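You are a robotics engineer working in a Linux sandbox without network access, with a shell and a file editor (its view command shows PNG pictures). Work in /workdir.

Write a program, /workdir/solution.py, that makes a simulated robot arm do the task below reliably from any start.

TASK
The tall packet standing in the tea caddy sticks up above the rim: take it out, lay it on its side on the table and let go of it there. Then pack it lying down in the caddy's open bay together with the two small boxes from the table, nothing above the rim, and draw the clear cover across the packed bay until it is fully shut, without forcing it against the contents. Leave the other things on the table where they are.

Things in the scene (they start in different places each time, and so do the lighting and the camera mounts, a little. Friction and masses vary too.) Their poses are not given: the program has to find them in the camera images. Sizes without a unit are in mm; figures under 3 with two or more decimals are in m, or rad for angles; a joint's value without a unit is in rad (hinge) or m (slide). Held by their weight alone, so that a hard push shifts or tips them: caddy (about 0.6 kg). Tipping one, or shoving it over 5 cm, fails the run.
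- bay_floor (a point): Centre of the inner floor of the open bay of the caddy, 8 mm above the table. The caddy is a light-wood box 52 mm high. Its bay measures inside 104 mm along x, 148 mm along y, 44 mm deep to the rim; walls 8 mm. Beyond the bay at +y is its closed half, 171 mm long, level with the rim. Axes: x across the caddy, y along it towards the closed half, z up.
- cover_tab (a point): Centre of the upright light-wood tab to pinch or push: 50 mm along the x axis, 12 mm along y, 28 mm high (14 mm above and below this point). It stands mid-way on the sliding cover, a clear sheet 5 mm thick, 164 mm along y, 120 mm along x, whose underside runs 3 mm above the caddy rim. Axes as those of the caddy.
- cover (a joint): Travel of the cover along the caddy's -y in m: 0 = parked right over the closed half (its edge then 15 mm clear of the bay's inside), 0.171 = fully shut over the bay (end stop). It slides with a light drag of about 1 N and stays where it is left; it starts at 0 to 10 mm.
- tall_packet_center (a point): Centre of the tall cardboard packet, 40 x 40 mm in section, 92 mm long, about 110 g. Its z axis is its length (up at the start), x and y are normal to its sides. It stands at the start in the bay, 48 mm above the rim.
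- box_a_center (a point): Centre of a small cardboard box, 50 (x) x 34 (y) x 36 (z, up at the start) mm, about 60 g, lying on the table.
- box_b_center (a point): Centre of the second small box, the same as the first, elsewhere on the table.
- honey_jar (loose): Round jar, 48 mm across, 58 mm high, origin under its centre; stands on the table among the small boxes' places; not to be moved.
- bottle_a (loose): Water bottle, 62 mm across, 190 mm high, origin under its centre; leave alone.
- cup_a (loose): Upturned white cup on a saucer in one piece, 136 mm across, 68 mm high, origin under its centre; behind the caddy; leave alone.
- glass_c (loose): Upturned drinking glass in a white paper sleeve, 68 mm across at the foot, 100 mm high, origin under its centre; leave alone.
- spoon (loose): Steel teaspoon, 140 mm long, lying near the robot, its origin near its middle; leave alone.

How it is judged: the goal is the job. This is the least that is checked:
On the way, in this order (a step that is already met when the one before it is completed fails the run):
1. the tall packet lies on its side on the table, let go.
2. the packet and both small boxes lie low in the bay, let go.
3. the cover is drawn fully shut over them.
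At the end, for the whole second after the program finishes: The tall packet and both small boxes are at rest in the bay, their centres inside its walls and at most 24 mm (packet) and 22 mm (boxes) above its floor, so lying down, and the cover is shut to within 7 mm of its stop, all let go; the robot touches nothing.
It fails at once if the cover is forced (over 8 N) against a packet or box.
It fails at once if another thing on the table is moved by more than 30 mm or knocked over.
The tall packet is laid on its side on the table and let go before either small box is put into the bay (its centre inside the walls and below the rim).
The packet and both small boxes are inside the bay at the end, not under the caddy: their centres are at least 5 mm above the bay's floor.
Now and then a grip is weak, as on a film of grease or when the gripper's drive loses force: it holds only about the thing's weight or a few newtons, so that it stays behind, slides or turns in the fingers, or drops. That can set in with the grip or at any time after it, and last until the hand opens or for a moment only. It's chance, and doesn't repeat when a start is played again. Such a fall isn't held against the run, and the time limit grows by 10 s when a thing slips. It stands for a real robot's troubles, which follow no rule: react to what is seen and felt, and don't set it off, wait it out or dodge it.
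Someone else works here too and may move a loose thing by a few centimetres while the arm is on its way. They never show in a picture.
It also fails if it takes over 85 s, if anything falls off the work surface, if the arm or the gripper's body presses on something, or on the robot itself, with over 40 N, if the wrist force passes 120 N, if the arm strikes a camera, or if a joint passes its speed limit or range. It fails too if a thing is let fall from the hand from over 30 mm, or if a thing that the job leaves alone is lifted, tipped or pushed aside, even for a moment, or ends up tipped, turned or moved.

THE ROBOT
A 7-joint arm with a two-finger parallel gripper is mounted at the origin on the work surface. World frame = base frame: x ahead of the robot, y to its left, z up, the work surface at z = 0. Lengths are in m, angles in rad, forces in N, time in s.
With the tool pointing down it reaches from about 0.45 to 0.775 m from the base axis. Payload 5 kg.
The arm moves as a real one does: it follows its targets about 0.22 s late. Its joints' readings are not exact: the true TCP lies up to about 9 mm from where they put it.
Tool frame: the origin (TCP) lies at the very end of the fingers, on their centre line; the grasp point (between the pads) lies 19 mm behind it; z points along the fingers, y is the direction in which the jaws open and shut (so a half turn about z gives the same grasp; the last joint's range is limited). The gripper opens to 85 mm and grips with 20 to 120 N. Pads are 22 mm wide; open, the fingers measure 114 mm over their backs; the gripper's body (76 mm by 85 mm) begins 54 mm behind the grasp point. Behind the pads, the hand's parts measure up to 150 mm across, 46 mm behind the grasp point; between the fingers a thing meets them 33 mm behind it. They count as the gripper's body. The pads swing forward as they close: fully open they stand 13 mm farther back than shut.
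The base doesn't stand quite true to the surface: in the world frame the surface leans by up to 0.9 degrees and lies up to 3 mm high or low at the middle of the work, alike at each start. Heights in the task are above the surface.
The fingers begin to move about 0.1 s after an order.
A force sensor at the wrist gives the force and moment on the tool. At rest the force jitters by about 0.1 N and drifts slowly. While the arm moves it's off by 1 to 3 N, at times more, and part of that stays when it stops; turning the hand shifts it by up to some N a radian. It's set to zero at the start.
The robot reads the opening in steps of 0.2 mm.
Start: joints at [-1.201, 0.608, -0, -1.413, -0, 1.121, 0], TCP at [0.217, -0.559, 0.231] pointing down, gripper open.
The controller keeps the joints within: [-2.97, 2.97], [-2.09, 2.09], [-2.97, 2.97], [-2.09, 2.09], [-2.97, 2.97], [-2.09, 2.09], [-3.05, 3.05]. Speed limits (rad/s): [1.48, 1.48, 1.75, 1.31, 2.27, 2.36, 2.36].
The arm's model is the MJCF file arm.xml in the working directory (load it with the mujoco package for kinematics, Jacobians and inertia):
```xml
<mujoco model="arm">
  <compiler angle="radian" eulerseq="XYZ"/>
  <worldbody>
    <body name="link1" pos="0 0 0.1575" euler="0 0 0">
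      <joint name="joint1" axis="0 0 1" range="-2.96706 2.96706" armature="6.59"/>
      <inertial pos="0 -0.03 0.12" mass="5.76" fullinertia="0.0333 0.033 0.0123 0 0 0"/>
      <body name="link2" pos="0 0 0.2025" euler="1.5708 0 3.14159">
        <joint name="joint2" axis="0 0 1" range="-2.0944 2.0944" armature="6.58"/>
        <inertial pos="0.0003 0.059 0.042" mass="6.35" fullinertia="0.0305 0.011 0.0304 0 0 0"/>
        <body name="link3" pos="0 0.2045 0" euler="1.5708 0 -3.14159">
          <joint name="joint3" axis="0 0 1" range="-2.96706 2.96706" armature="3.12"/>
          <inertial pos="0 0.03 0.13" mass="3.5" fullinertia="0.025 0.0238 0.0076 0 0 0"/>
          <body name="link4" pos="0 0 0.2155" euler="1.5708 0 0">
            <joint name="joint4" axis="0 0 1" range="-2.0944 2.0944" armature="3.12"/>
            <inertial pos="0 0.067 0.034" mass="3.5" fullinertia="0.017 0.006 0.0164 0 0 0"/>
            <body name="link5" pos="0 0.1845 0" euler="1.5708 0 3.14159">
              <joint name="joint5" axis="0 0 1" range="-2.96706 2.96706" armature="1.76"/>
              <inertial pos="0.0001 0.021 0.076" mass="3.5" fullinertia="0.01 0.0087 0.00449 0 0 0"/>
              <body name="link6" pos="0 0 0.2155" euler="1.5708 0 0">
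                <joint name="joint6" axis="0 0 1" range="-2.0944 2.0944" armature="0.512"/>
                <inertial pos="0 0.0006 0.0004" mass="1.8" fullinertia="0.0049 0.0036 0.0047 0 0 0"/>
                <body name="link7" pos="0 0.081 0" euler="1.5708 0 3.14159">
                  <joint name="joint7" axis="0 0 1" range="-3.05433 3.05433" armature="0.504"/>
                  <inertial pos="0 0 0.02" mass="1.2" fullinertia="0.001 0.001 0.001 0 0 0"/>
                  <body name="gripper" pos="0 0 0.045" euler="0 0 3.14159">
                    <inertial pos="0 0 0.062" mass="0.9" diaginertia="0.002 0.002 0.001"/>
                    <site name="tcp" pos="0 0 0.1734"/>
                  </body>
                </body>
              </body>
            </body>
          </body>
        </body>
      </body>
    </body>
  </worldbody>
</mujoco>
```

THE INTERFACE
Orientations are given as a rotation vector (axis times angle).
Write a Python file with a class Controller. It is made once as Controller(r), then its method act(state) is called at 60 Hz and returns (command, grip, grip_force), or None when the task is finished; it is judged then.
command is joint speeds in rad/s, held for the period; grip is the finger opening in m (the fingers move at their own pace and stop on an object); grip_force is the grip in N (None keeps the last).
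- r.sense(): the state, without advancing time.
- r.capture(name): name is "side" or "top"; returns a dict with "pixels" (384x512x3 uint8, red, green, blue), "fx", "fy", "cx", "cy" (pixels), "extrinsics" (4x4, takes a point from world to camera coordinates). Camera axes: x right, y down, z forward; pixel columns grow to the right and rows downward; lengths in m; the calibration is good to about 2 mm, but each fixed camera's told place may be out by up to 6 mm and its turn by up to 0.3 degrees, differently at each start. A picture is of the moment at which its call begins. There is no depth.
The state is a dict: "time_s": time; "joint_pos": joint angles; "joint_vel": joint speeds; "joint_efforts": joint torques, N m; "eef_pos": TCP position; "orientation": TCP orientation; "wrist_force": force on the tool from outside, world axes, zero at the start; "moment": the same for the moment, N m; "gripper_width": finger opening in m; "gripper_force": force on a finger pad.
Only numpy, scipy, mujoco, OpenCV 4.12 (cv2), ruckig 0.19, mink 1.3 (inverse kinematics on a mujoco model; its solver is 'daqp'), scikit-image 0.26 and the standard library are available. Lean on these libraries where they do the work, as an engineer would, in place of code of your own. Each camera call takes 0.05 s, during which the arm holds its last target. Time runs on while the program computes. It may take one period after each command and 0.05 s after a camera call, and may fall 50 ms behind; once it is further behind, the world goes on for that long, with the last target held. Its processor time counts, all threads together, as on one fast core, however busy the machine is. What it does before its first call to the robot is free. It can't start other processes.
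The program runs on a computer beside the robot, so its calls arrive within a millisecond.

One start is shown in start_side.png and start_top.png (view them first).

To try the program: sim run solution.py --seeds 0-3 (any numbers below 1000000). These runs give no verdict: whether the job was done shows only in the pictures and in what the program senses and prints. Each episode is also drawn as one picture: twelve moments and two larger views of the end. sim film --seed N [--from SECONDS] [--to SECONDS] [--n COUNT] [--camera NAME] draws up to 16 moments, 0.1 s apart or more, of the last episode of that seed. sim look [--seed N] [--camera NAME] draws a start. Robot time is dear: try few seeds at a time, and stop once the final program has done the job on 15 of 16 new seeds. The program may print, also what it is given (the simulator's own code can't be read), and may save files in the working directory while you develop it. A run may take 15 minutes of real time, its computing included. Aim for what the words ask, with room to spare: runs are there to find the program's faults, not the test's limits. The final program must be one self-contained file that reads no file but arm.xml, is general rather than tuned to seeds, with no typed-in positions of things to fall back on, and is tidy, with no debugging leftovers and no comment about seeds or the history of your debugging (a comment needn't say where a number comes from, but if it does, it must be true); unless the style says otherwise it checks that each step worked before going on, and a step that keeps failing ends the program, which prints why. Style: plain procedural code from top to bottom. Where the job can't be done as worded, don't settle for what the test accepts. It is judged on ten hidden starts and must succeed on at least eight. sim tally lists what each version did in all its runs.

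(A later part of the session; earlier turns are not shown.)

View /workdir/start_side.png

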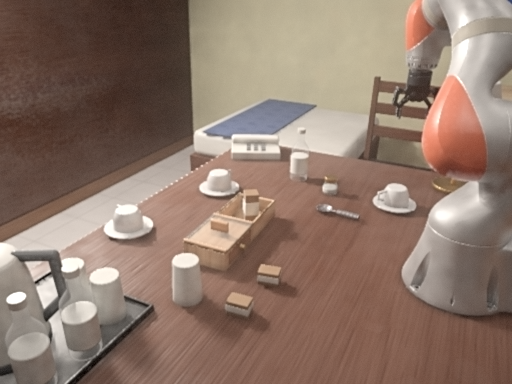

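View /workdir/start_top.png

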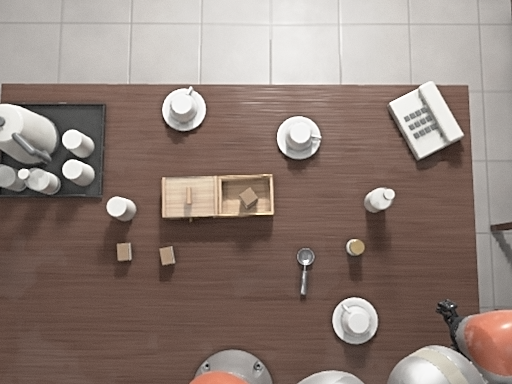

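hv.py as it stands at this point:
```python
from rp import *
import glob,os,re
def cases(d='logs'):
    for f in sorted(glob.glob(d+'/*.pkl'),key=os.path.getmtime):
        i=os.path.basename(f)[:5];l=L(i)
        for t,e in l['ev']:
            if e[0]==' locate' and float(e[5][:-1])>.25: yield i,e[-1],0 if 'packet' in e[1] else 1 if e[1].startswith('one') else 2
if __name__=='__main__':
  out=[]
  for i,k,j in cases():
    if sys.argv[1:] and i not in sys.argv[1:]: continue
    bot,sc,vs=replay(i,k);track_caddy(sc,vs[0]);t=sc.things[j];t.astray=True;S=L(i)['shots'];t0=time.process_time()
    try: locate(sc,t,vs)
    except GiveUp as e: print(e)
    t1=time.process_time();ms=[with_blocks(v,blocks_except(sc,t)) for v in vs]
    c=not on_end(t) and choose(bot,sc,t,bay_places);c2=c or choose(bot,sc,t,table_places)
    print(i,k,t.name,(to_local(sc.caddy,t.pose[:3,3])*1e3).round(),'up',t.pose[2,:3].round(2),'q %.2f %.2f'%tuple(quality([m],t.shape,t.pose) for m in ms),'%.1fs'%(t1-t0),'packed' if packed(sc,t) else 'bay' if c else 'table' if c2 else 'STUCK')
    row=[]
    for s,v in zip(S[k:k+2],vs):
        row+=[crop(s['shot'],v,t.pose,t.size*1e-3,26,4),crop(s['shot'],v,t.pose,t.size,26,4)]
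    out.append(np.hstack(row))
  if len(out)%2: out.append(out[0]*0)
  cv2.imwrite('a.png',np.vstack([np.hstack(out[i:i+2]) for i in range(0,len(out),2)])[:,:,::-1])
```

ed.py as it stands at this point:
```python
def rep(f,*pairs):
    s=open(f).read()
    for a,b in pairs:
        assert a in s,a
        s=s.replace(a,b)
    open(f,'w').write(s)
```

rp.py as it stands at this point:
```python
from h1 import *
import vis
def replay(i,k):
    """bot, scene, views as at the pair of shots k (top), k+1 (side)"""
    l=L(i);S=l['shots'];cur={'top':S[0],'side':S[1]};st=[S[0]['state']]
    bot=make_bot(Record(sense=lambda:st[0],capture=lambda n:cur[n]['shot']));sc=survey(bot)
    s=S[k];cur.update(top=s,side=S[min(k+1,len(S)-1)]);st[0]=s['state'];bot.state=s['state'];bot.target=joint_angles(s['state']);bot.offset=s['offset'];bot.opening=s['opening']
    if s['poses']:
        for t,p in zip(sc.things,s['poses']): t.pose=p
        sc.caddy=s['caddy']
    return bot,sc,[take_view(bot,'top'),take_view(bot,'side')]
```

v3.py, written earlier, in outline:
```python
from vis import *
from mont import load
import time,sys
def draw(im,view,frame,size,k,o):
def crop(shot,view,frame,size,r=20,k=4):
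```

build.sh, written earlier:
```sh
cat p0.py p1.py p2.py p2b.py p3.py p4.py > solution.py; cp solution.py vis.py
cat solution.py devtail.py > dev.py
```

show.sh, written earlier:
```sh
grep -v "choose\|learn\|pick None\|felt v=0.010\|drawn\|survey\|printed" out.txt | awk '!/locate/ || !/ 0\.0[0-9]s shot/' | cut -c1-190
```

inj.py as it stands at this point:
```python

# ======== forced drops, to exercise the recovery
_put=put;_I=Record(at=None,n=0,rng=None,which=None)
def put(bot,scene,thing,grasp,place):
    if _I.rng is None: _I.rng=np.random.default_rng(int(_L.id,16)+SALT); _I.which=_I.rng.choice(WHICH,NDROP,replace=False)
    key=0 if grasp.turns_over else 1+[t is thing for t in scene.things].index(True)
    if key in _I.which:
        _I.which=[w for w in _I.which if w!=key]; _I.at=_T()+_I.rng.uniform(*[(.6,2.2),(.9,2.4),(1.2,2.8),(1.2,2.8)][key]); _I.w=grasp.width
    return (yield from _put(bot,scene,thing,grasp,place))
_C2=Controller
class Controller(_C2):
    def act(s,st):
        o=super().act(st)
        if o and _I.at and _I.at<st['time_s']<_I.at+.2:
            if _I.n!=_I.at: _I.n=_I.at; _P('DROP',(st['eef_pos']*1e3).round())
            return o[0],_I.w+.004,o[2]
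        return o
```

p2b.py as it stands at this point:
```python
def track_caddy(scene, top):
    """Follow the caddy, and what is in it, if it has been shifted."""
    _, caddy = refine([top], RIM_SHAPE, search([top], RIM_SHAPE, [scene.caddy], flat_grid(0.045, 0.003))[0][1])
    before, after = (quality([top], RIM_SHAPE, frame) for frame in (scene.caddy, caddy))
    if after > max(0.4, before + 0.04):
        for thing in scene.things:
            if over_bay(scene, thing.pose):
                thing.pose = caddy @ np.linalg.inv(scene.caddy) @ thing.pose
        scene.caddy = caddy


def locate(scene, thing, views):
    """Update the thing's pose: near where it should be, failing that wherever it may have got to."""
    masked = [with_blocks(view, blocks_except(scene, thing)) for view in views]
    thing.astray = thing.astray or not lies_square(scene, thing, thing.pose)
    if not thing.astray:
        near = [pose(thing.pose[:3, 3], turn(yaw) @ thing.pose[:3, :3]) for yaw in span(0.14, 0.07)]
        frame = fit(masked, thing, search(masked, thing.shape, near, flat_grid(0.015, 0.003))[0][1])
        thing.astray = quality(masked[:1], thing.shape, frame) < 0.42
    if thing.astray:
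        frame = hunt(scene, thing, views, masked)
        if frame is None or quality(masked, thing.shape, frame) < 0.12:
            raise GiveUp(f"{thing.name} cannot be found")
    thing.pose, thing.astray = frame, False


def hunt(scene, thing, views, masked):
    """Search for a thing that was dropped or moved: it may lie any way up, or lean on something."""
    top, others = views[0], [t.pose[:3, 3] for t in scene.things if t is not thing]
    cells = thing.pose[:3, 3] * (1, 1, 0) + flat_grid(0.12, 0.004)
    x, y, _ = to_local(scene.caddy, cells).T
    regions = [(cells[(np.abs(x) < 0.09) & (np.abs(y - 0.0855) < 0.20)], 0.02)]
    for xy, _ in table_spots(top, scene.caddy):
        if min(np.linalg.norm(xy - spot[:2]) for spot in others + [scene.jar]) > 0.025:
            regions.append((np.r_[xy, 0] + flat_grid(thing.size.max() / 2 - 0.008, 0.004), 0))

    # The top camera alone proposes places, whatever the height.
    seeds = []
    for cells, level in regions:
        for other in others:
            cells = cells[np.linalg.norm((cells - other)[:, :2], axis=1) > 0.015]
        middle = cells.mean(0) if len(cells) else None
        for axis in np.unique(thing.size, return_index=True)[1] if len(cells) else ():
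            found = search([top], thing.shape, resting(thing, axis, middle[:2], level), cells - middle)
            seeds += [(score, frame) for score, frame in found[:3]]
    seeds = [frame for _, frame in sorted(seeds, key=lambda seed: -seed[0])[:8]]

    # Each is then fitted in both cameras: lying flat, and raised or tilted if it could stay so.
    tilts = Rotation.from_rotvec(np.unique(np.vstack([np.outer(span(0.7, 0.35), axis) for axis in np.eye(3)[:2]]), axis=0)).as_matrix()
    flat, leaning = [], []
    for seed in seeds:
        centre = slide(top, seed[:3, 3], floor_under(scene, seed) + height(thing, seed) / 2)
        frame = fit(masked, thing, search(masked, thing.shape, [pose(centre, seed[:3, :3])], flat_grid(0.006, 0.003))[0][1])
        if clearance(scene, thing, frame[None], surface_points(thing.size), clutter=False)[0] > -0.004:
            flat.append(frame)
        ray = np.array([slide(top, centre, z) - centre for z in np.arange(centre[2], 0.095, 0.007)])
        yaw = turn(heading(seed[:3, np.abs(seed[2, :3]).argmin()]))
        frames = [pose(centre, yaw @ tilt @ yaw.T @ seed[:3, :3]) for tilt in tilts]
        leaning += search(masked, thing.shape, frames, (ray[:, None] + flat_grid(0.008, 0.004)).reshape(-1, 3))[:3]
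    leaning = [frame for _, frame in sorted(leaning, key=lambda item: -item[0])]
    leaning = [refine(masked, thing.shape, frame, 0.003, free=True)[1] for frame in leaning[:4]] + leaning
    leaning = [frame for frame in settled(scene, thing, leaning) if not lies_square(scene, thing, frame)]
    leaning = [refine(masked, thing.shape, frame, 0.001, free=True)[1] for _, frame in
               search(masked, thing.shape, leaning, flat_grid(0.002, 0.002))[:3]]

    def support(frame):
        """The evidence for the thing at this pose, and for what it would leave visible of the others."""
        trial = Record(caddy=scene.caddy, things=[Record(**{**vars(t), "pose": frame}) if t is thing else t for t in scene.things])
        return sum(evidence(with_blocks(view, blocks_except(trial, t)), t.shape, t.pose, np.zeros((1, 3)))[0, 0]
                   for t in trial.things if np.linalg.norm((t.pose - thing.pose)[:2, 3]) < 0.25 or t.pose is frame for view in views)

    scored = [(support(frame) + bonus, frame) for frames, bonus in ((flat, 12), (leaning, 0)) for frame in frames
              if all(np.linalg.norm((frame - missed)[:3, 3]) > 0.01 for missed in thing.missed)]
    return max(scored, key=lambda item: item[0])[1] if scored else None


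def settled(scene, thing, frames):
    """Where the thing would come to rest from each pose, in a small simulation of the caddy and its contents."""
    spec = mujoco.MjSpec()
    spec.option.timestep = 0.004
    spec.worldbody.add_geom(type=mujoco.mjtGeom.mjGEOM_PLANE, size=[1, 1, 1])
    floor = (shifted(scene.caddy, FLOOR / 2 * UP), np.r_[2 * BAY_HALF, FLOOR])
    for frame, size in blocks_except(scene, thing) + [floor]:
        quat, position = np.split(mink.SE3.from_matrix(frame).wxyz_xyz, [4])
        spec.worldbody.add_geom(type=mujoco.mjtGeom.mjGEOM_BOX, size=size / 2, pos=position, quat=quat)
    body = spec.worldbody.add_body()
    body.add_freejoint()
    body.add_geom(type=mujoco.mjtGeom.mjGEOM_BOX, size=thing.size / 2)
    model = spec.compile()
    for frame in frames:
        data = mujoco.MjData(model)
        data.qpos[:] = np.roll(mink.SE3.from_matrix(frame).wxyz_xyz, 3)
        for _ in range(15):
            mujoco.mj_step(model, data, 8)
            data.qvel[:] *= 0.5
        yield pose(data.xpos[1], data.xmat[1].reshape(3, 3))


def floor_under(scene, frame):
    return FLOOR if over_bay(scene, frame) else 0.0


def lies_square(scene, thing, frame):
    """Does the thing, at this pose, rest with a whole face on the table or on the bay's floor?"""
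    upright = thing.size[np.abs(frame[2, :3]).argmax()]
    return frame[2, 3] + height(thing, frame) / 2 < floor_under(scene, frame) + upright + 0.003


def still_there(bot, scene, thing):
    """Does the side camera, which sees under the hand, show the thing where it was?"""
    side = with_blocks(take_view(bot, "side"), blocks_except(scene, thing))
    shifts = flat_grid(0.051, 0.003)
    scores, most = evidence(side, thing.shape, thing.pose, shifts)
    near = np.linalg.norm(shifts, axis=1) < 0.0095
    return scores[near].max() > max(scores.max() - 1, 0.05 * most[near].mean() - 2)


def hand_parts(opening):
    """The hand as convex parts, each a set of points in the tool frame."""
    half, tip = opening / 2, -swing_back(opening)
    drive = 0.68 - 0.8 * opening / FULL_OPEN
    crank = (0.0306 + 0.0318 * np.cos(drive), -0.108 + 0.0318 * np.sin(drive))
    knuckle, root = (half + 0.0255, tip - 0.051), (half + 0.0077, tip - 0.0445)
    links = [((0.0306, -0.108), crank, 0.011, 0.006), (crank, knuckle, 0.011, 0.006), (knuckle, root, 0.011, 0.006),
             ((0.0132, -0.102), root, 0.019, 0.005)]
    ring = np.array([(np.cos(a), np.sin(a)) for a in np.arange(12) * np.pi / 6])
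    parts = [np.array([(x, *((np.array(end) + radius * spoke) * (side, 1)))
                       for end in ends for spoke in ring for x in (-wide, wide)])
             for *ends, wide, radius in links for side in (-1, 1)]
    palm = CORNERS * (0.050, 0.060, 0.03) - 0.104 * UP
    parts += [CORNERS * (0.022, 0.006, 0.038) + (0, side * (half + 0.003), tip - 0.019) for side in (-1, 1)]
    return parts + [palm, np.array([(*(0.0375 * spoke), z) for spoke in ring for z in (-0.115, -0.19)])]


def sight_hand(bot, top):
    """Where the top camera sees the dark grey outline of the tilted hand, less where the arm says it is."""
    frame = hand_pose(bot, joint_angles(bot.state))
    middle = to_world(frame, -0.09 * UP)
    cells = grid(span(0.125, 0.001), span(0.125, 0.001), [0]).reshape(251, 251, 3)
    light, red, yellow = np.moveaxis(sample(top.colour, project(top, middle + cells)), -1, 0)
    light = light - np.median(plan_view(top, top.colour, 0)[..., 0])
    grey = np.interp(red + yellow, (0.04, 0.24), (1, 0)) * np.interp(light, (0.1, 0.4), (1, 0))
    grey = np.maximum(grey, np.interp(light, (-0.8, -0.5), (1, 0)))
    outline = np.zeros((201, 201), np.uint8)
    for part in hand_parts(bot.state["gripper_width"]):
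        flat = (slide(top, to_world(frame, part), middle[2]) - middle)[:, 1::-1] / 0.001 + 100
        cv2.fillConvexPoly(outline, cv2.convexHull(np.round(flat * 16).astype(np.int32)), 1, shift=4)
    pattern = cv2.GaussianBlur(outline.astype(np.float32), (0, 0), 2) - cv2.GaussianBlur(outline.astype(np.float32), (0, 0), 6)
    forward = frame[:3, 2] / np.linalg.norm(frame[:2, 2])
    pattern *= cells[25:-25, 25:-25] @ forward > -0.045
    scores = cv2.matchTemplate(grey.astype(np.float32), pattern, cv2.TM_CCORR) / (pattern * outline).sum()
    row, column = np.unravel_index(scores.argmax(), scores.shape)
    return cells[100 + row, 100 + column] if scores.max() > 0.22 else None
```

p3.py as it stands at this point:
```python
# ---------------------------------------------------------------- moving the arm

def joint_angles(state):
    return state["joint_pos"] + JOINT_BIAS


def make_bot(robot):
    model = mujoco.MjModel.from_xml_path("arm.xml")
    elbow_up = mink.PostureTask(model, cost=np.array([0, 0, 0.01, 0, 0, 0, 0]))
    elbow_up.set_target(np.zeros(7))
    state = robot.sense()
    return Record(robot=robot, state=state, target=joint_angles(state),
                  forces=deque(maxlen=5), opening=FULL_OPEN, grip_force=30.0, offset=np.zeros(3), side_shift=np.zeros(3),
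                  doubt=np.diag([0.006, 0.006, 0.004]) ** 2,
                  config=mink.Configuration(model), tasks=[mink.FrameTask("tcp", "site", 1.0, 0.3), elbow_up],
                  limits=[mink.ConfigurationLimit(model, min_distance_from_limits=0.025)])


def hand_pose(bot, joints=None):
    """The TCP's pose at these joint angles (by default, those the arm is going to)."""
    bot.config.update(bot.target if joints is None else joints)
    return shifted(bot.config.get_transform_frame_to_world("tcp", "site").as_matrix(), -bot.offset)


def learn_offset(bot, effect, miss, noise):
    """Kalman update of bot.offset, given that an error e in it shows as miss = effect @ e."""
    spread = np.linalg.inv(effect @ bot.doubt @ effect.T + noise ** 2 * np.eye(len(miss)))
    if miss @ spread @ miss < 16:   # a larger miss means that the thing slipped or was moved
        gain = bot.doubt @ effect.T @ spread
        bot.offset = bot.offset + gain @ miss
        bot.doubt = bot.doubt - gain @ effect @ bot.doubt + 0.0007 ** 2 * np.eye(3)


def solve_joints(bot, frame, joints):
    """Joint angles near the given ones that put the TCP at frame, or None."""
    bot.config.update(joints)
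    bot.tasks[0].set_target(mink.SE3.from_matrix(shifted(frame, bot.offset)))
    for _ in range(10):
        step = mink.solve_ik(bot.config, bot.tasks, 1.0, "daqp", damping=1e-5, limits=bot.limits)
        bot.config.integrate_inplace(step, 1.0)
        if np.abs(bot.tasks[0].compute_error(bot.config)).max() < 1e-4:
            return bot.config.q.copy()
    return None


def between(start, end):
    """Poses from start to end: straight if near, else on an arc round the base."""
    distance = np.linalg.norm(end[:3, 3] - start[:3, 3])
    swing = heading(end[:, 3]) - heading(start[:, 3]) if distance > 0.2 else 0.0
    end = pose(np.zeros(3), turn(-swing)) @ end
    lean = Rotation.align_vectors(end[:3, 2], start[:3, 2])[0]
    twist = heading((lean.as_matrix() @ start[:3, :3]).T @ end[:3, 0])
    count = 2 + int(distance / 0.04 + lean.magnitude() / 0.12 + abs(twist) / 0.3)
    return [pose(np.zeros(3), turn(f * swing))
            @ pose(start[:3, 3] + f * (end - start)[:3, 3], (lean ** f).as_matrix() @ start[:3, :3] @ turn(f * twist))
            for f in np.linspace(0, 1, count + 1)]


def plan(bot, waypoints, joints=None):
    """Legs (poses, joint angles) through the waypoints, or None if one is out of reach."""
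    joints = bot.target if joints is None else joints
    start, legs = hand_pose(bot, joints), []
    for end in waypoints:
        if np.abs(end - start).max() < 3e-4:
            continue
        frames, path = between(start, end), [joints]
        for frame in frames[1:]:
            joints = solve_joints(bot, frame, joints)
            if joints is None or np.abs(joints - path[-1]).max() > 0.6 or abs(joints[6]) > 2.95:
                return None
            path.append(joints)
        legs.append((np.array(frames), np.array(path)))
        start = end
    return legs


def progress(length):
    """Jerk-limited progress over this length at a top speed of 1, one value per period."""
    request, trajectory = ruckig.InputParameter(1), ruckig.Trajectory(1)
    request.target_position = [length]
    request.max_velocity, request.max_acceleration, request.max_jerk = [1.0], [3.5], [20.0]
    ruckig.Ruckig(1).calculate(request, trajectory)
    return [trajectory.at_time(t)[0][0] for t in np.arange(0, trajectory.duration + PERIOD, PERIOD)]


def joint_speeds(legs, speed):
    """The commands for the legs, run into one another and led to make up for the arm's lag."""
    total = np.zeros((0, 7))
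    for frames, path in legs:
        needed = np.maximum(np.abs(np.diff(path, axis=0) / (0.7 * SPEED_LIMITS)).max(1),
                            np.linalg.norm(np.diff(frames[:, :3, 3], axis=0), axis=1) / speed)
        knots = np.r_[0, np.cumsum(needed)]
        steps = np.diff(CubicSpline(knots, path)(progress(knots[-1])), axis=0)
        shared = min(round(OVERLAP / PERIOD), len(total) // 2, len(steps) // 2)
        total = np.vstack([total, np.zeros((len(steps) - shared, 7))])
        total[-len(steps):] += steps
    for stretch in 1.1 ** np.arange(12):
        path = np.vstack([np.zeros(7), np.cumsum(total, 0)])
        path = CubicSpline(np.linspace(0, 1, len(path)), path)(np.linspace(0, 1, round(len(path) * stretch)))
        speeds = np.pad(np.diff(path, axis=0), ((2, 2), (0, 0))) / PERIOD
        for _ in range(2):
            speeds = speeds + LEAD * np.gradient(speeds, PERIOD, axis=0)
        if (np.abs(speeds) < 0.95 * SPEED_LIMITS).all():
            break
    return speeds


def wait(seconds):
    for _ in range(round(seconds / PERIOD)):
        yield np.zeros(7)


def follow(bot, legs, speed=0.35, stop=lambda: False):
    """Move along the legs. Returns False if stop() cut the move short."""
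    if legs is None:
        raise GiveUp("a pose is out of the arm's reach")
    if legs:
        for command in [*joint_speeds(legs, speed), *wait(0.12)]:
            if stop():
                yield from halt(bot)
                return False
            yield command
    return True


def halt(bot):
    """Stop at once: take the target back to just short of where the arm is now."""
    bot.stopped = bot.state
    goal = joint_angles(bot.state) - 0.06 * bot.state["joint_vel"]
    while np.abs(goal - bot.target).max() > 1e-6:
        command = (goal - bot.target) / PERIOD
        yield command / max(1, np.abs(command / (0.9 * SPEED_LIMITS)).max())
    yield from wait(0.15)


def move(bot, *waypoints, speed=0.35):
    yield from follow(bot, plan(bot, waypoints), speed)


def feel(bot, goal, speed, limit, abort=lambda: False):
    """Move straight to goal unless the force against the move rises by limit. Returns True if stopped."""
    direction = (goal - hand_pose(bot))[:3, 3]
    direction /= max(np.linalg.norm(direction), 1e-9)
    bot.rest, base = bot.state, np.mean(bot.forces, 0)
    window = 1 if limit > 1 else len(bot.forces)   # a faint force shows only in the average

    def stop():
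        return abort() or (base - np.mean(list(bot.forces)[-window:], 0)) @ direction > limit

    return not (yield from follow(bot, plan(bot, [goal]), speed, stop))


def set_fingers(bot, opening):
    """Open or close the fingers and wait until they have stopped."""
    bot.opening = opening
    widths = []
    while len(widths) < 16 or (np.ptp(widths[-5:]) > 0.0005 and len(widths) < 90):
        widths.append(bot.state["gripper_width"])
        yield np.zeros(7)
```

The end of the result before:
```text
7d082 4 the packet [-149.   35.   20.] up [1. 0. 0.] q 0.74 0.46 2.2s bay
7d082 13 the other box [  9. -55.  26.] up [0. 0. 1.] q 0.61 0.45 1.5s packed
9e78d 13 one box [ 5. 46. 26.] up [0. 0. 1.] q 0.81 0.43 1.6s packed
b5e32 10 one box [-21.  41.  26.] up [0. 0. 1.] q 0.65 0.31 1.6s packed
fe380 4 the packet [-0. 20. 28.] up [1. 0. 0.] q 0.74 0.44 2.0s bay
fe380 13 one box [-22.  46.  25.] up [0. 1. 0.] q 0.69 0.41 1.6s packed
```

```bash
cd /workdir; sed -i 's/\[(.6,2.2),(.9,2.4),(1.2,2.8),(1.2,2.8)\]/[(.4,1.9),(.9,1.8),(1.1,2.0),(1.0,1.7)]/' inj.py; sh build.sh; sim run devi.py --seeds 24-31 > out.txt; sh show.sh; export OMP_NUM_THREADS=1 OPENBLAS_NUM_THREADS=1; python hv.py $(grep survey out.txt | awk '{print $3}')
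```

View /workdir/a.png

```text
seed 24: ran (62.78 s, 6.38 s of it while the program computed)
  peaks (forces smoothed over 0.04 s; joint_speed as a share of its limit): {'wrist_N': 24.07, 'joint_speed': 0.7}; upsets: ['box_a was moved 35 mm at 7.8 s']
    20.6 DROP [584. -92. 106.]
    The packet: it slipped out of the fingers; looking again.
    23.2  locate the packet w[582. -78.  28.] c[-2.   4.2] up0 yaw-5 h40 d [-1.3  4.2] q 0.62 0.40 2.17s shot 7
    31.6 DROP [ 549. -208.  101.]
    One box: it slipped out of the fingers; looking again.
    34.2  locate one box w[ 577. -122.   25.] c[ -2.4 -39.9] up1 yaw-4 h34 d [ 0.3 11.7] q 0.66 0.40 1.37s shot 10
    37.8  pick it is no longer where it was w 84.9 f 0 3.6s
    The other box: it is no longer where it was; looking again.
    38.9  locate the other box w[391. 145.  18.] c[-217.   204.6] up2 yaw-10 h36 d [-31.4 -14.7] q 0.65 0.39 1.15s shot 13
    61.3  gap 2.5
    Done: the caddy is packed and its cover is shut.
seed 25: ran (85.24 s, 3.94 s of it while the program computed)
  peaks (forces smoothed over 0.04 s; joint_speed as a share of its limit): {'wrist_N': 40.71, 'joint_speed': 0.7}
    32.3 DROP [458. 312. 193.]
    One box: it slipped out of the fingers; looking again.
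    35.3  locate one box w[648. 223.  18.] c[  9.8 370.5] up2 yaw2 h36 d [135.4   5.2] q 0.65 0.14 0.82s shot 10
    57.9 DROP [ 412. -358.   72.]
    The other box: it slipped out of the fingers; looking again.
    60.3  locate the other box w[ 403. -352.   18.] c[-130.8 -238.1] up2 yaw87 h36 d [0.8 2.6] q 0.72 0.12 0.74s shot 16
    83.6  gap -2.5
    Done: the caddy is packed and its cover is shut.
seed 26: ran (92.62 s, 8.15 s of it while the program computed)
  peaks (forces smoothed over 0.04 s; joint_speed as a share of its limit): {'wrist_N': 24.72, 'joint_speed': 0.7}
    6.1 DROP [ 612. -108.  116.]
    The packet: it slipped out of the fingers; looking again.
    8.9  locate the packet w[ 606. -116.   54.] c[14.2 -5.1] up2 yaw61 h92 d [11.9 -3.9] q 0.66 0.29 2.00s shot 4
    The packet: it slipped out of the fingers; looking again.
    30.1  locate the packet w[ 424. -103.   20.] c[-168.     4.2] up0 yaw74 h40 d [-1.4 -0.1] q 0.71 0.38 1.46s shot 10
    64.3 DROP [ 537. -261.  101.]
    The other box: it slipped out of the fingers; looking again.
    67.0  locate the other box w[ 560. -273.   18.] c[ -28.  -162.7] up2 yaw7 h36 d [-22.5 -99.6] q 0.67 0.23 2.01s shot 19
    91.1  gap -0.5
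    Done: the caddy is packed and its cover is shut.
seed 27: ran (76.12 s, 7.1 s of it while the program computed)
  peaks (forces smoothed over 0.04 s; joint_speed as a share of its limit): {'wrist_N': 21.91, 'joint_speed': 0.7}; upsets: ['box_a was moved 32 mm at 27.1 s']
    7.7 DROP [609. -67. 149.]
    The packet: it slipped out of the fingers; looking again.
    9.5  locate the packet w[635. -93.  54.] c[15.3 17.1] up2 yaw69 h92 d [-0.3  0.5] q 0.63 0.24 2.44s shot 4
    32.7 DROP [589. -95. 107.]
    The packet: it slipped out of the fingers; looking again.
    35.4  locate the packet w[ 621. -106.   28.] c[4.1 1.9] up0 yaw2 h40 d [5.3 0.8] q 0.64 0.38 2.84s shot 10
    74.6  gap -2.5
    Done: the caddy is packed and its cover is shut.
seed 28: ran (59.82 s, 4.32 s of it while the program computed)
  peaks (forces smoothed over 0.04 s; joint_speed as a share of its limit): {'wrist_N': 29.46, 'joint_speed': 0.69}
    7.8 DROP [534.  -8. 148.]
    The packet: it slipped out of the fingers; looking again.
    10.7  CADDY MOVED [ 1.6 -0.4]
    10.7  locate the packet w[503.  -3.  20.] c[-118.9  -11.9] up0 yaw-50 h40 d [-11.6  11.7] q 0.78 0.50 2.11s shot 4
    30.3 DROP [640.  11.  96.]
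    30.9   felt v=0.055 left [ 0.   0.  53.8] peak 1 M [-5.6 -4.2 -4.8] 0.4s
    One box: it slipped out of the fingers; looking again.
    33.0  locate one box w[637.   6.  26.] c[ 5.7 39.6] up2 yaw1 h36 d [ 2.6 -9.8] q 0.72 0.43 2.31s shot 10
    58.3  gap -0.5
    Done: the caddy is packed and its cover is shut.
seed 29: ran (70.17 s, 5.1 s of it while the program computed)
  peaks (forces smoothed over 0.04 s; joint_speed as a share of its limit): {'wrist_N': 24.83, 'joint_speed': 0.7}
    19.0 DROP [571. -74. 110.]
    The packet: it slipped out of the fingers; looking again.
    21.7  locate the packet w[574. -74.  28.] c[1.9 5.6] up0 yaw-3 h40 d [3.3 5. ] q 0.70 0.28 2.47s shot 7
    29.9 DROP [527. 186. 138.]
    One box: it slipped out of the fingers; looking again.
    32.6  locate one box w[470.  86.  18.] c[-135.8  138.7] up2 yaw18 h36 d [-86.   13.2] q 0.80 0.44 2.44s shot 10
    66.6   NO TOUCH
    68.7  gap -2.5
    Done: the caddy is packed and its cover is shut.
seed 30: ran (17.9 s, 4.55 s of it while the program computed)
  peaks (forces smoothed over 0.04 s; joint_speed as a share of its limit): {'wrist_N': 3.48, 'joint_speed': 0.69}
    7.3 DROP [557. -52. 148.]
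    The packet: it slipped out of the fingers; looking again.
    10.0  locate the packet w[577. -64.  28.] c[-3.8 26.1] up0 yaw15 h40 d [44.   4.9] q 0.37 -0.22 2.21s shot 4
    13.3  pick it is no longer where it was w 50.0 f 0 3.3s
    The packet: it is no longer where it was; looking again.
    14.5  locate the packet w[577. -64.  28.] c[-3.8 26.1] up0 yaw15 h40 d [0. 0.] q 0.34 -0.23 3.40s shot 7
    Stopped: the packet cannot be found.
seed 31: ran (89.18 s, 4.01 s of it while the program computed)
  peaks (forces smoothed over 0.04 s; joint_speed as a share of its limit): {'wrist_N': 37.45, 'joint_speed': 0.7}; upsets: ['box_a was moved 18 mm at 1.6 s']
    One box: it slipped out of the fingers; looking again.
    37.6 DROP [ 463. -335.   91.]
    39.7  locate one box w[ 467. -328.   18.] c[-138.2 -217.8] up2 yaw-85 h36 d [0.6 2.1] q 0.66 0.31 0.76s shot 10
    58.5 DROP [522.  90. 100.]
    The other box: it slipped out of the fingers; looking again.
    61.3  locate the other box w[509.  44.  18.] c[-145.9  155.9] up2 yaw13 h36 d [-85.6  40.2] q 0.72 0.46 1.63s shot 16
    78.0   felt v=0.070 left [ 20.3 151.3  -0. ] peak 5 M [231.5 -58.2   6.8] 0.8s
    79.0  gap 153.5
    87.7  gap -0.5
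    Done: the caddy is packed and its cover is shut.
8 run
044c6 7 the packet [-2.  4. 28.] up [1. 0. 0.] q 0.62 0.40 3.2s packed
044c6 10 one box [ -2. -40.  25.] up [0. 1. 0.] q 0.66 0.46 1.5s packed
044c6 13 the other box [-217.  205.   18.] up [0. 0. 1.] q 0.65 0.39 1.0s bay
893f4 4 the packet [15. 17. 54.] up [0. 0. 1.] q 0.63 0.24 2.7s table
893f4 10 the packet [ 4.  2. 28.] up [1. 0. 0.] q 0.64 0.38 3.5s packed
5c615 10 one box [ 10. 371.  18.] up [0. 0. 1.] q 0.65 0.14 1.1s bay
5c615 16 the other box [-131. -238.   18.] up [0. 0. 1.] q 0.72 0.12 0.8s bay
4dae3 4 the packet [14. -5. 54.] up [0. 0. 1.] q 0.66 0.29 2.5s table
4dae3 10 the packet [-168.    4.   20.] up [1. 0. 0.] q 0.71 0.38 1.5s bay
4dae3 19 the other box [ -28. -163.   18.] up [0. 0. 1.] q 0.67 0.23 1.5s bay
b8a17 4 the packet [-4. 26. 28.] up [1. 0. 0.] q 0.37 -0.22 2.3s bay
the packet cannot be found
b8a17 7 the packet [-4. 26. 28.] up [1. 0. 0.] q 0.34 -0.23 2.5s bay
01421 4 the packet [-119.  -12.   20.] up [1. 0. 0.] q 0.78 0.50 2.5s bay
01421 10 one box [ 6. 40. 26.] up [0. 0. 1.] q 0.72 0.43 1.6s packed
dd986 7 the packet [ 2.  6. 28.] up [1. 0. 0.] q 0.70 0.28 2.3s packed
dd986 10 one box [-136.  139.   18.] up [0. 0. 1.] q 0.80 0.44 1.6s bay
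20d28 10 one box [-138. -218.   18.] up [0. 0. 1.] q 0.66 0.31 0.7s bay
20d28 16 the other box [-146.  156.   18.] up [0. 0. 1.] q 0.72 0.46 1.7s bay
```

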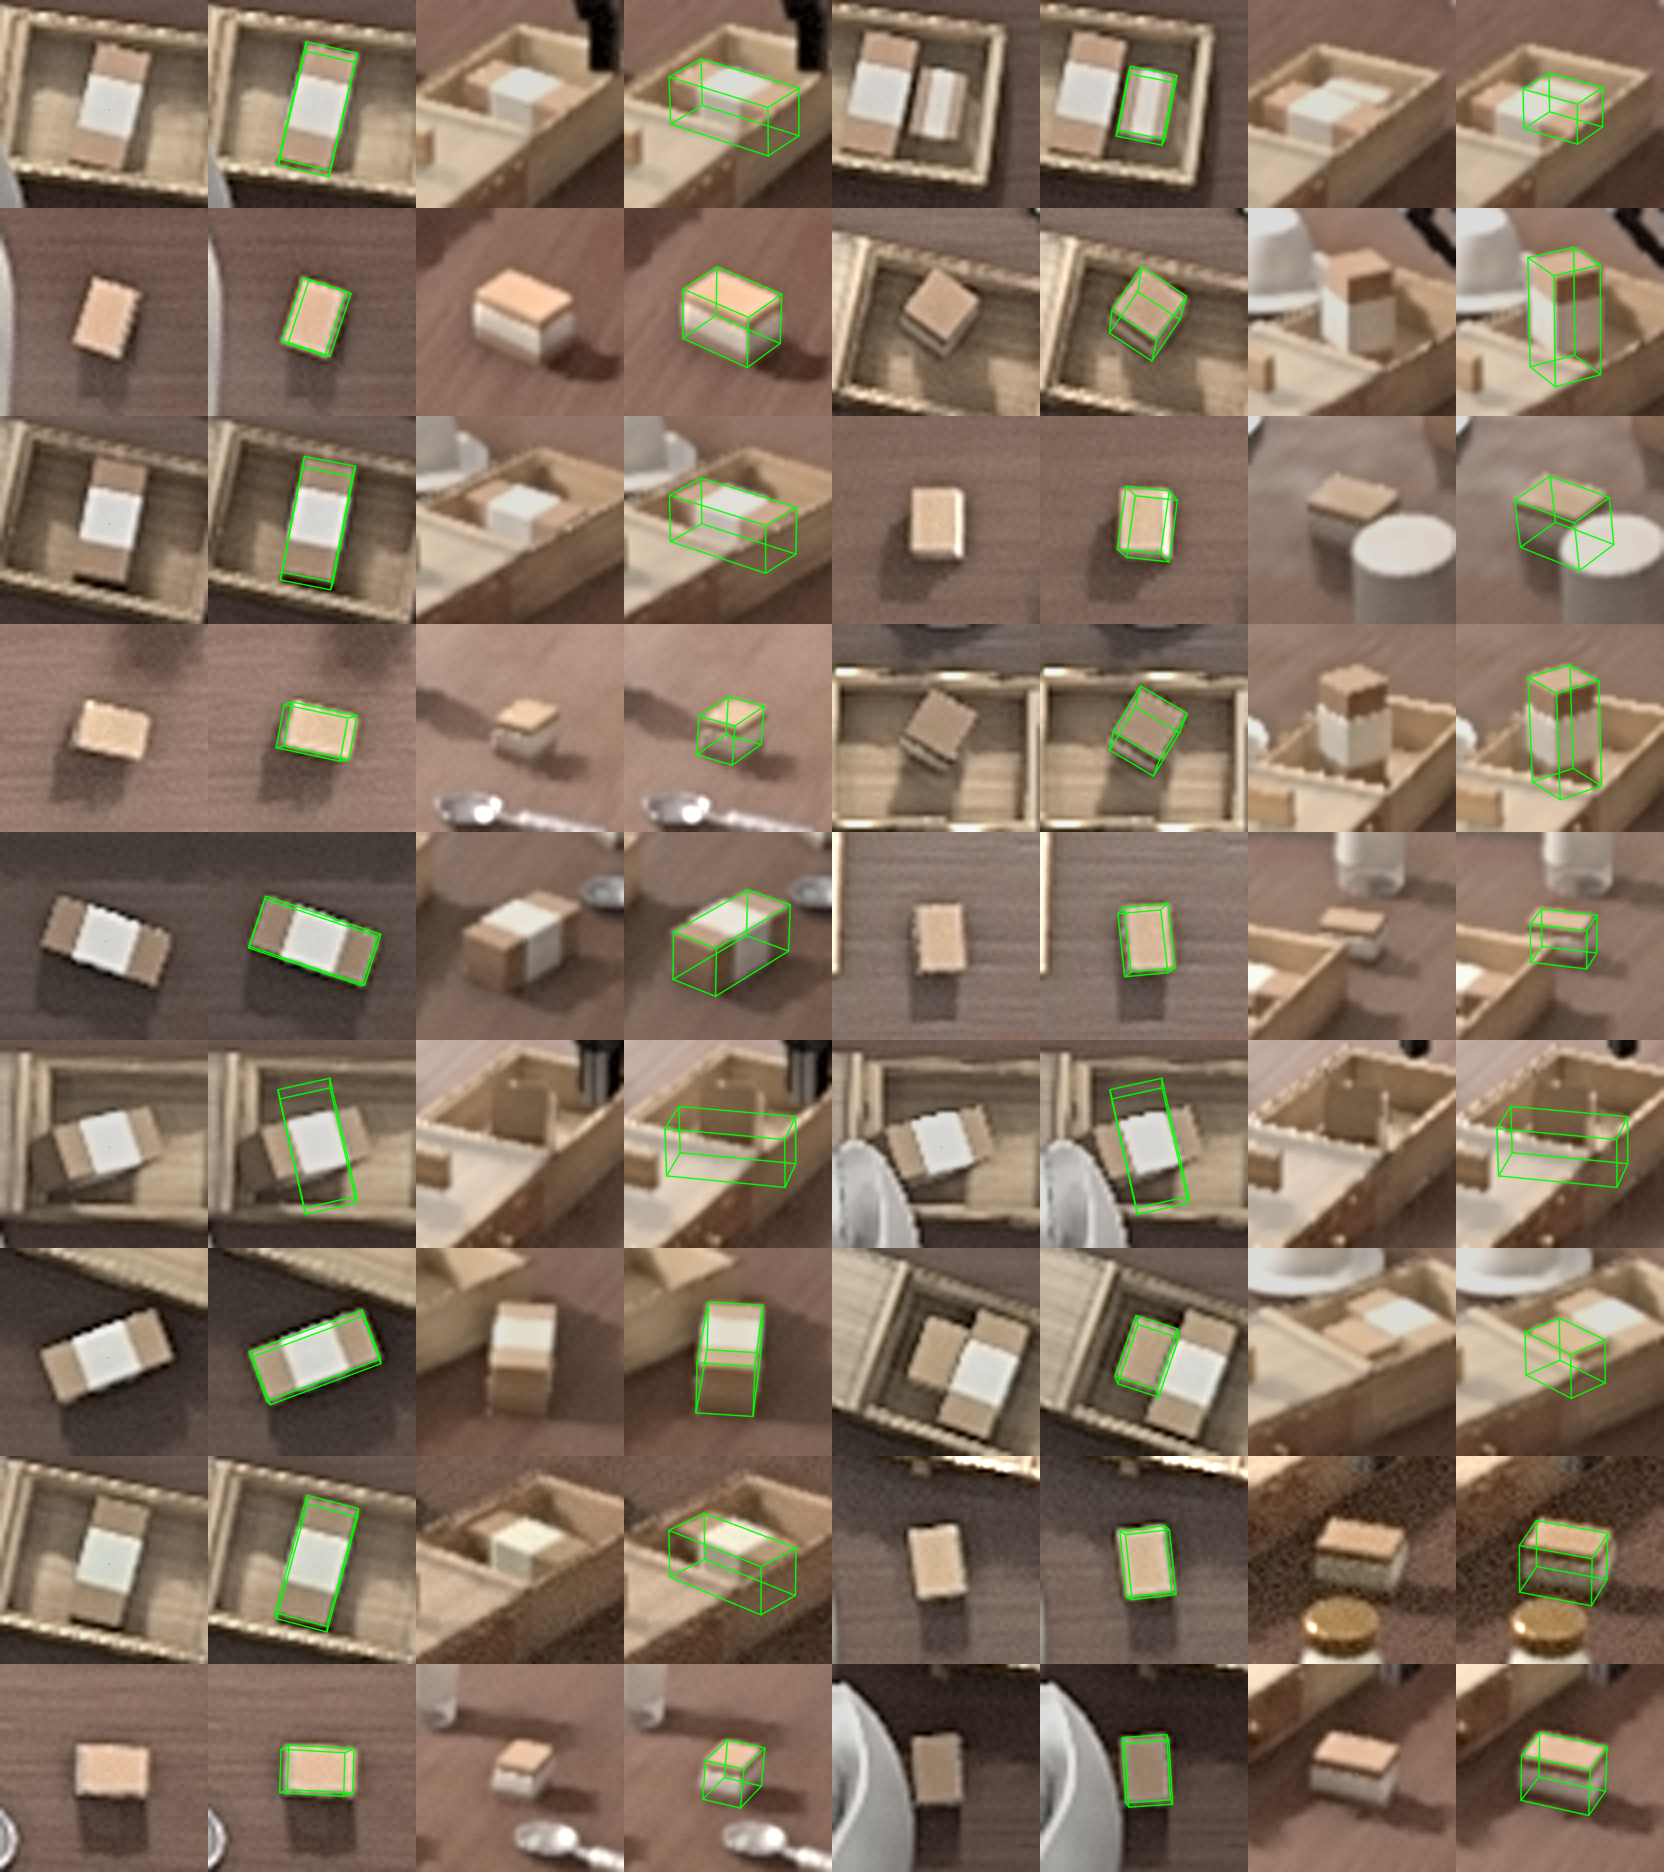

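```bash
cd /workdir; python - <<'E'
from ed import rep
s=open('p2b.py').read();a=s.index("    # The top camera alone");b=s.index("    # Each is then")
s=s[:a]+'''    # The top camera alone proposes places, whatever the height.
    seeds = []
    for cells, level in regions:
        for other in others:
            cells = cells[np.linalg.norm((cells - other)[:, :2], axis=1) > 0.015]
        if not len(cells):
            continue
        warmth = sample(top.colour, project(top, cells + (level + 0.04) * UP)[None])[0, :, 1:].sum(1)
        middle, whitest = cells.mean(0), cells[np.argsort(warmth)[:200]]
        for axis in np.unique(thing.size, return_index=True)[1]:
            groups = [resting(thing, axis, middle[:2], level)]
            if axis != 2 and thing is scene.packet:   # aslant, it looks much shorter
                slant = [pose(np.zeros(3), Rotation.from_rotvec((0, angle, 0)).as_matrix()) for angle in (-0.7, 0.7)]
                groups.append([frame @ tilt for frame in groups[0] for tilt in slant])
            for frames in groups:
                seeds += search([top], thing.shape, frames, (cells if axis == 2 else whitest) - middle)[:3]
    seeds = [frame for _, frame in sorted(seeds, key=lambda seed: -seed[0])[:8]]

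'''+s[b:];open('p2b.py','w').write(s)
rep('p2b.py',("""        frame = fit(masked, thing, search(masked, thing.shape, [pose(centre, seed[:3, :3])], flat_grid(0.006, 0.003))[0][1])
        if clearance(scene, thing, frame[None], surface_points(thing.size), clutter=False)[0] > -0.004:
            flat.append(frame)
""","""        frame = pose(centre, seed[:3, :3])
        if lies_square(scene, thing, frame):
            frame = fit(masked, thing, search(masked, thing.shape, [frame], flat_grid(0.006, 0.003))[0][1])
            if clearance(scene, thing, frame[None], surface_points(thing.size), clutter=False)[0] > -0.004:
                flat.append(frame)
"""),("np.arange(centre[2], 0.095, 0.007)","np.arange(centre[2] - 0.007, 0.095, 0.007)"),("def hunt(scene, thing, views, masked):","def hunt(scene, thing, views, masked):"))
rep('p3.py',('''straight if near, else on an arc round the base."""''','''straight, or on an arc if that would pass too near the base."""'''),
("    swing = heading(end[:, 3]) - heading(start[:, 3]) if distance > 0.2 else 0.0\n","    cramped = distance > 0.15 and np.linalg.norm((start + end)[:2, 3] / 2) < 0.45\n    swing = heading(end[:, 3]) - heading(start[:, 3]) if cramped else 0.0\n"))
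E
sh build.sh; export OMP_NUM_THREADS=1 OPENBLAS_NUM_THREADS=1; python hv.py | cut -c1-110; grep "felt v=0.010 left \[[^]]* -\?0\. *\] peak\|peak [34][0-9]" out.txt; python - <<'E'
import sys;sys.path.insert(0,'/workdir')
from rp import *
l=L('20d28');c=l['shots'][-1]['caddy']
print(' '.join('%.1f'%(s['wrist_force']@c[:3,1]) for s,_,_ in l['states'] if 77<s['time_s']<78))
print(' '.join('%.1f'%(s['wrist_force']@c[:3,1]) for s,_,_ in l['states'] if 81<s['time_s']<85.5))
for i in ('20d28','5c615'):
    s=max(L(i)['states'],key=lambda s:np.linalg.norm(s[0]['wrist_force']))[0];print(s['time_s'],s['wrist_force'],s['eef_pos'],[e for e in L(i)['ev'] if abs(e[0]-s['time_s'])<1])
E
```

```bash
cd /workdir; cat > dropsim.py <<'E'
from v3 import *
from collections import Counter
import pickle
def drop(sc,t,f,v,mu):
    spec=mujoco.MjSpec();spec.worldbody.add_geom(type=mujoco.mjtGeom.mjGEOM_PLANE,size=[1,1,1],friction=[mu,.005,.0001])
    for fr,sz in blocks_except(sc,t)+[(shifted(sc.caddy,FLOOR/2*UP),np.r_[2*BAY_HALF,FLOOR]),(sc.caddy@pose((0,.168,.056),np.eye(3)),np.array([.12,.164,.008]))]:
        q=mink.SE3.from_matrix(fr).wxyz_xyz;spec.worldbody.add_geom(type=mujoco.mjtGeom.mjGEOM_BOX,size=sz/2,pos=q[4:],quat=q[:4],friction=[mu,.005,.0001])
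    b=spec.worldbody.add_body();b.add_freejoint();b.add_geom(type=mujoco.mjtGeom.mjGEOM_BOX,size=t.size/2,friction=[mu,.005,.0001]);m=spec.compile();d=mujoco.MjData(m)
    d.qpos[:]=np.roll(mink.SE3.from_matrix(f).wxyz_xyz,3);d.qvel[:3]=v;d.qvel[3:]=rng.normal(size=3)*1.5;mujoco.mj_step(m,d,700)
    return pose(d.xpos[1].copy(),d.xmat[1].reshape(3,3).copy())
rng=np.random.default_rng(int(sys.argv[1]));C=Counter()
for n in range(int(sys.argv[1]),24,4):
    bot=make_bot(fake(load(n)));sc=survey(bot)
    for key,(t,pl,done) in enumerate(((sc.packet,table_places,laid_on_table),(sc.packet,bay_places,packed),(sc.boxes[0],bay_places,packed),(sc.boxes[1],bay_places,packed))):
        g,p=choose(bot,sc,t,pl);h=t.pose@g.hand
        bot.target=route(bot,sc,None,hand_pose(bot),hover_pose(t,g),hand_points(g.opening))[-1][1][-1];bot.target=plan(bot,[h])[-1][1][-1]
        legs=route(bot,sc,t,h,shifted(p@g.hand,UP*.068),load_points(t,g));Q=bot.target+np.cumsum(joint_speeds(legs,.35),0)/60;end=legs[-1][1][-1]
        for k in rng.integers(10,len(Q)-2,6):
            f0,f1=[hand_pose(bot,Q[j])@np.linalg.inv(g.hand) for j in(k,k+1)];t.pose=drop(sc,t,f0,(f1-f0)[:3,3]*60,rng.uniform(.3,.7))
            bot.target=solve_joints(bot,pose((.46,0,.15),np.diag([1,-1,-1])),np.array([0,.5,0,-1.9,0,.8,0]))
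            r='done' if done(sc,t) else 'direct' if not on_end(t) and choose(bot,sc,t,pl) else 'table' if choose(bot,sc,t,table_places) else 'STUCK'
            C[key,r]+=1
            if r=='STUCK': print(n,key,(to_local(sc.caddy,t.pose[:3,3])*1e3).round(),'up',t.pose[2,:3].round(2),'long',(sc.caddy[:3,:3].T@t.pose[:3,t.size.argmax()]).round(2),'r %.0f'%(np.linalg.norm(t.pose[:2,3])*1e3))
        t.pose=p;bot.target=end
print(sorted(C.items()))
E
export OMP_NUM_THREADS=1 OPENBLAS_NUM_THREADS=1; for k in 0 1 2 3; do python dropsim.py $k > ds$k.txt 2>&1 & done; wait; cat ds?.txt
```

```text
7d082 4 the packet [-149.   35.   20.] up [1. 0. 0.] q 0.74 0.46 2.2s bay
7d082 13 the other box [  9. -55.  26.] up [0. 0. 1.] q 0.61 0.45 1.2s packed
9e78d 13 one box [ 5. 46. 26.] up [0. 0. 1.] q 0.81 0.43 1.5s packed
b5e32 10 one box [-21.  41.  26.] up [0. 0. 1.] q 0.65 0.31 1.5s packed
fe380 4 the packet [-0. 20. 28.] up [1. 0. 0.] q 0.74 0.44 1.6s bay
fe380 13 one box [-22.  46.  25.] up [0. 1. 0.] q 0.69 0.41 1.4s packed
044c6 7 the packet [-2.  4. 28.] up [1. 0. 0.] q 0.62 0.40 2.3s packed
044c6 10 one box [ -2. -40.  25.] up [0. 1. 0.] q 0.66 0.46 1.1s packed
044c6 13 the other box [-217.  205.   18.] up [0. 0. 1.] q 0.65 0.39 1.0s bay
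893f4 4 the packet [15. 17. 54.] up [0. 0. 1.] q 0.63 0.24 2.1s table
893f4 10 the packet [ 4.  2. 28.] up [1. 0. 0.] q 0.64 0.38 2.6s packed
5c615 10 one box [ 10. 371.  18.] up [0. 0. 1.] q 0.65 0.14 1.5s bay
5c615 16 the other box [-131. -238.   18.] up [0. 0. 1.] q 0.72 0.12 1.3s bay
4dae3 4 the packet [14. -5. 54.] up [0. 0. 1.] q 0.66 0.29 2.5s table
4dae3 10 the packet [-168.    4.   20.] up [1. 0. 0.] q 0.71 0.38 1.9s bay
4dae3 19 the other box [ -28. -163.   18.] up [0. 0. 1.] q 0.67 0.23 1.5s bay
b8a17 4 the packet [-11.  36.  53.] up [ 0.82 -0.01  0.58] q 0.65 0.49 1.9s bay
b8a17 7 the packet [-11.  36.  50.] up [ 0.78 -0.03  0.62] q 0.62 0.54 1.7s bay
01421 4 the packet [-119.  -12.   20.] up [1. 0. 0.] q 0.78 0.50 2.1s bay
01421 10 one box [ 6. 40. 26.] up [0. 0. 1.] q 0.72 0.43 1.4s packed
dd986 7 the packet [ 2.  6. 28.] up [1. 0. 0.] q 0.70 0.28 2.0s packed
dd986 10 one box [-136.  139.   18.] up [0. 0. 1.] q 0.80 0.44 2.0s bay
20d28 10 one box [-138. -218.   18.] up [0. 0. 1.] q 0.66 0.31 0.9s bay
20d28 16 the other box [-146.  156.   18.] up [0. 0. 1.] q 0.72 0.46 1.5s bay
    59.0   felt v=0.010 left [ 0.2  2.1 -0. ] peak 1 M [167.   60.2  -6.8] 1.4s
    81.4   felt v=0.010 left [ 0.2  1.6 -0. ] peak 2 M [ 99.3 -31.1 -14.1] 1.5s
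    40.7   felt v=0.010 left [-0.   0.  15.2] peak 30 M [  83.3 -348.1   -0.6] 1.1s
    53.9   felt v=0.010 left [-0.1  0.  14.3] peak 30 M [ 78.9 177.7  -6. ] 1.2s
    78.3   felt v=0.010 left [-0.1  0.  14.8] peak 30 M [ 84.4 615.9  -6.7] 1.2s
    88.8   felt v=0.010 left [ 0.   2.5 -0. ] peak 2 M [335.9 159.5 -17.9] 1.4s
    72.4   felt v=0.010 left [ 0.3  1.5 -0. ] peak 1 M [185.   78.8 -10.1] 1.5s
    45.6   felt v=0.010 left [0.  0.  8.7] peak 35 M [170.5 613.8  12.1] 2.4s
    56.1   felt v=0.010 left [ 1.  3. -0.] peak 2 M [246.5 -59.8 -26.7] 1.3s
    43.8   felt v=0.010 left [-0.   0.  14.4] peak 31 M [-304.5  412.7   12.4] 1.2s
    71.2   felt v=0.010 left [-0.1  0.  14.9] peak 30 M [-41.3 687.2  11.9] 1.2s
    85.4   felt v=0.010 left [ 0.3  2.5 -0. ] peak 2 M [196.5 108.6 -17.1] 1.4s
-0.6 -0.6 -0.6 -0.6 -0.7 -0.8 -0.6 -0.7 -0.5 -0.7 -0.6 -0.8 -0.5 -0.6 -0.5 -0.6 -0.5 -0.5 -0.5 -0.5 -0.6 -0.3 -0.0 -0.0 0.1 -0.2 -0.2 -0.7 -0.4 0.1 0.0 0.4 -0.0 -0.2 0.0 0.1 -0.2 -0.6 -1.1 -1.3 -1.5 -1.0 -0.6 -0.4 -0.2 0.5 0.4 1.3 3.9 1.6 1.5 1.8 -2.6 -3.9 -3.1 -2.5 -1.7 -0.7 0.1 -0.2
-0.5 -0.3 -0.3 -0.3 -0.3 -0.5 -0.5 -0.4 -0.3 -0.3 -0.3 -0.2 0.1 0.1 0.3 0.2 0.2 0.1 0.0 0.3 0.4 -0.3 -0.1 -0.5 0.1 -0.3 -0.4 -1.0 -0.8 -0.9 2.0 1.3 1.6 1.6 1.5 1.3 0.9 0.8 1.5 1.0 0.4 1.1 1.4 1.2 1.8 1.2 1.1 1.2 0.4 1.0 1.1 0.9 1.2 1.2 0.3 0.3 0.9 0.6 1.0 0.9 0.4 0.8 0.7 0.5 0.7 1.3 0.5 1.0 1.5 1.6 1.0 0.3 0.4 -0.0 0.3 0.4 0.0 0.1 0.3 0.5 0.6 1.1 1.2 1.1 1.4 1.8 1.1 -0.0 0.5 0.3 1.2 0.8 1.1 0.7 0.3 0.2 0.2 0.2 1.3 1.2 0.5 0.1 0.2 0.7 0.5 1.0 1.1 0.6 0.8 0.9 1.0 1.2 1.0 0.9 0.4 0.5 0.6 1.2 0.8 0.7 0.8 1.5 0.6 0.1 0.6 0.9 1.0 0.9 0.8 0.4 0.2 -0.0 0.8 0.6 0.7 0.6 -0.1 0.5 -0.0 0.3 0.3 -0.1 -0.1 -0.2 0.4 0.4 0.0 0.3 0.2 0.1 -0.1 -0.0 0.2 -0.1 0.1 0.1 0.0 -0.1 0.2 0.3 -0.0 -0.1 -0.1 -0.1 -0.1 0.2 0.3 0.4 0.3 0.4 0.4 0.5 0.6 0.5 0.5 0.5 0.4 0.5 0.3 0.5 0.4 0.5 0.4 0.6 0.6 0.4 0.5 0.5 0.4 0.6 0.4 0.5 0.4 0.6 0.4 0.2 0.2 0.4 0.3 0.1 0.1 0.4 0.5 0.5 0.4 0.3 0.6 0.7 0.2 0.5 0.5 0.2 0.6 0.4 0.4 0.6 0.7 0.4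 0.3 0.3 0.9 0.6 0.6 0.3 0.5 0.4 0.5 0.5 0.5 0.6 0.6 0.7 0.6 0.3 0.4 0.5 0.4 0.5 0.2 0.3 0.6 0.6 0.4 0.4 0.6 0.7 0.6 0.6 0.3 0.2 0.4 2.1 1.7 1.5 1.5 1.4 1.4 0.6 0.5 0.4 -0.5 -0.7 -0.7 -0.8 -0.7 -0.6 -0.7 -0.8 -1.0 -0.8
36.9 [-8.071  5.397 51.996] [ 0.463 -0.335  0.037] [(36.1333, (' pick', None, 'w 49.2 f 30', '5.2s')), (37.5833, ('DROP', array([ 463., -335.,   91.])))]
57.5417 [-8.558  7.61  56.754] [ 0.412 -0.358  0.037] [(56.7583, (' pick', None, 'w 49.2 f 30', '5.7s')), (57.8583, ('DROP', array([ 412., -358.,   72.])))]
```

```text
0 2 [-17.  43.  33.] up [1. 0. 0.] long [0. 0. 1.] r 614
Traceback (most recent call last):
  File "/workdir/dropsim.py", line 15, in <module>
    g,p=choose(bot,sc,t,pl);h=t.pose@g.hand
    ^^^
TypeError: cannot unpack non-iterable NoneType object
5 2 [-15.  47.  33.] up [1. 0. 0.] long [0. 0. 1.] r 622
Traceback (most recent call last):
  File "/workdir/dropsim.py", line 15, in <module>
    g,p=choose(bot,sc,t,pl);h=t.pose@g.hand
    ^^^
TypeError: cannot unpack non-iterable NoneType object
[((0, 'direct'), 1), ((0, 'done'), 25), ((0, 'table'), 10), ((1, 'direct'), 25), ((1, 'done'), 11), ((2, 'direct'), 20), ((2, 'done'), 14), ((2, 'table'), 2), ((3, 'direct'), 20), ((3, 'done'), 16)]
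[((0, 'direct'), 2), ((0, 'done'), 21), ((0, 'table'), 13), ((1, 'direct'), 26), ((1, 'done'), 10), ((2, 'direct'), 19), ((2, 'done'), 12), ((2, 'table'), 5), ((3, 'direct'), 16), ((3, 'done'), 16), ((3, 'table'), 4)]
```

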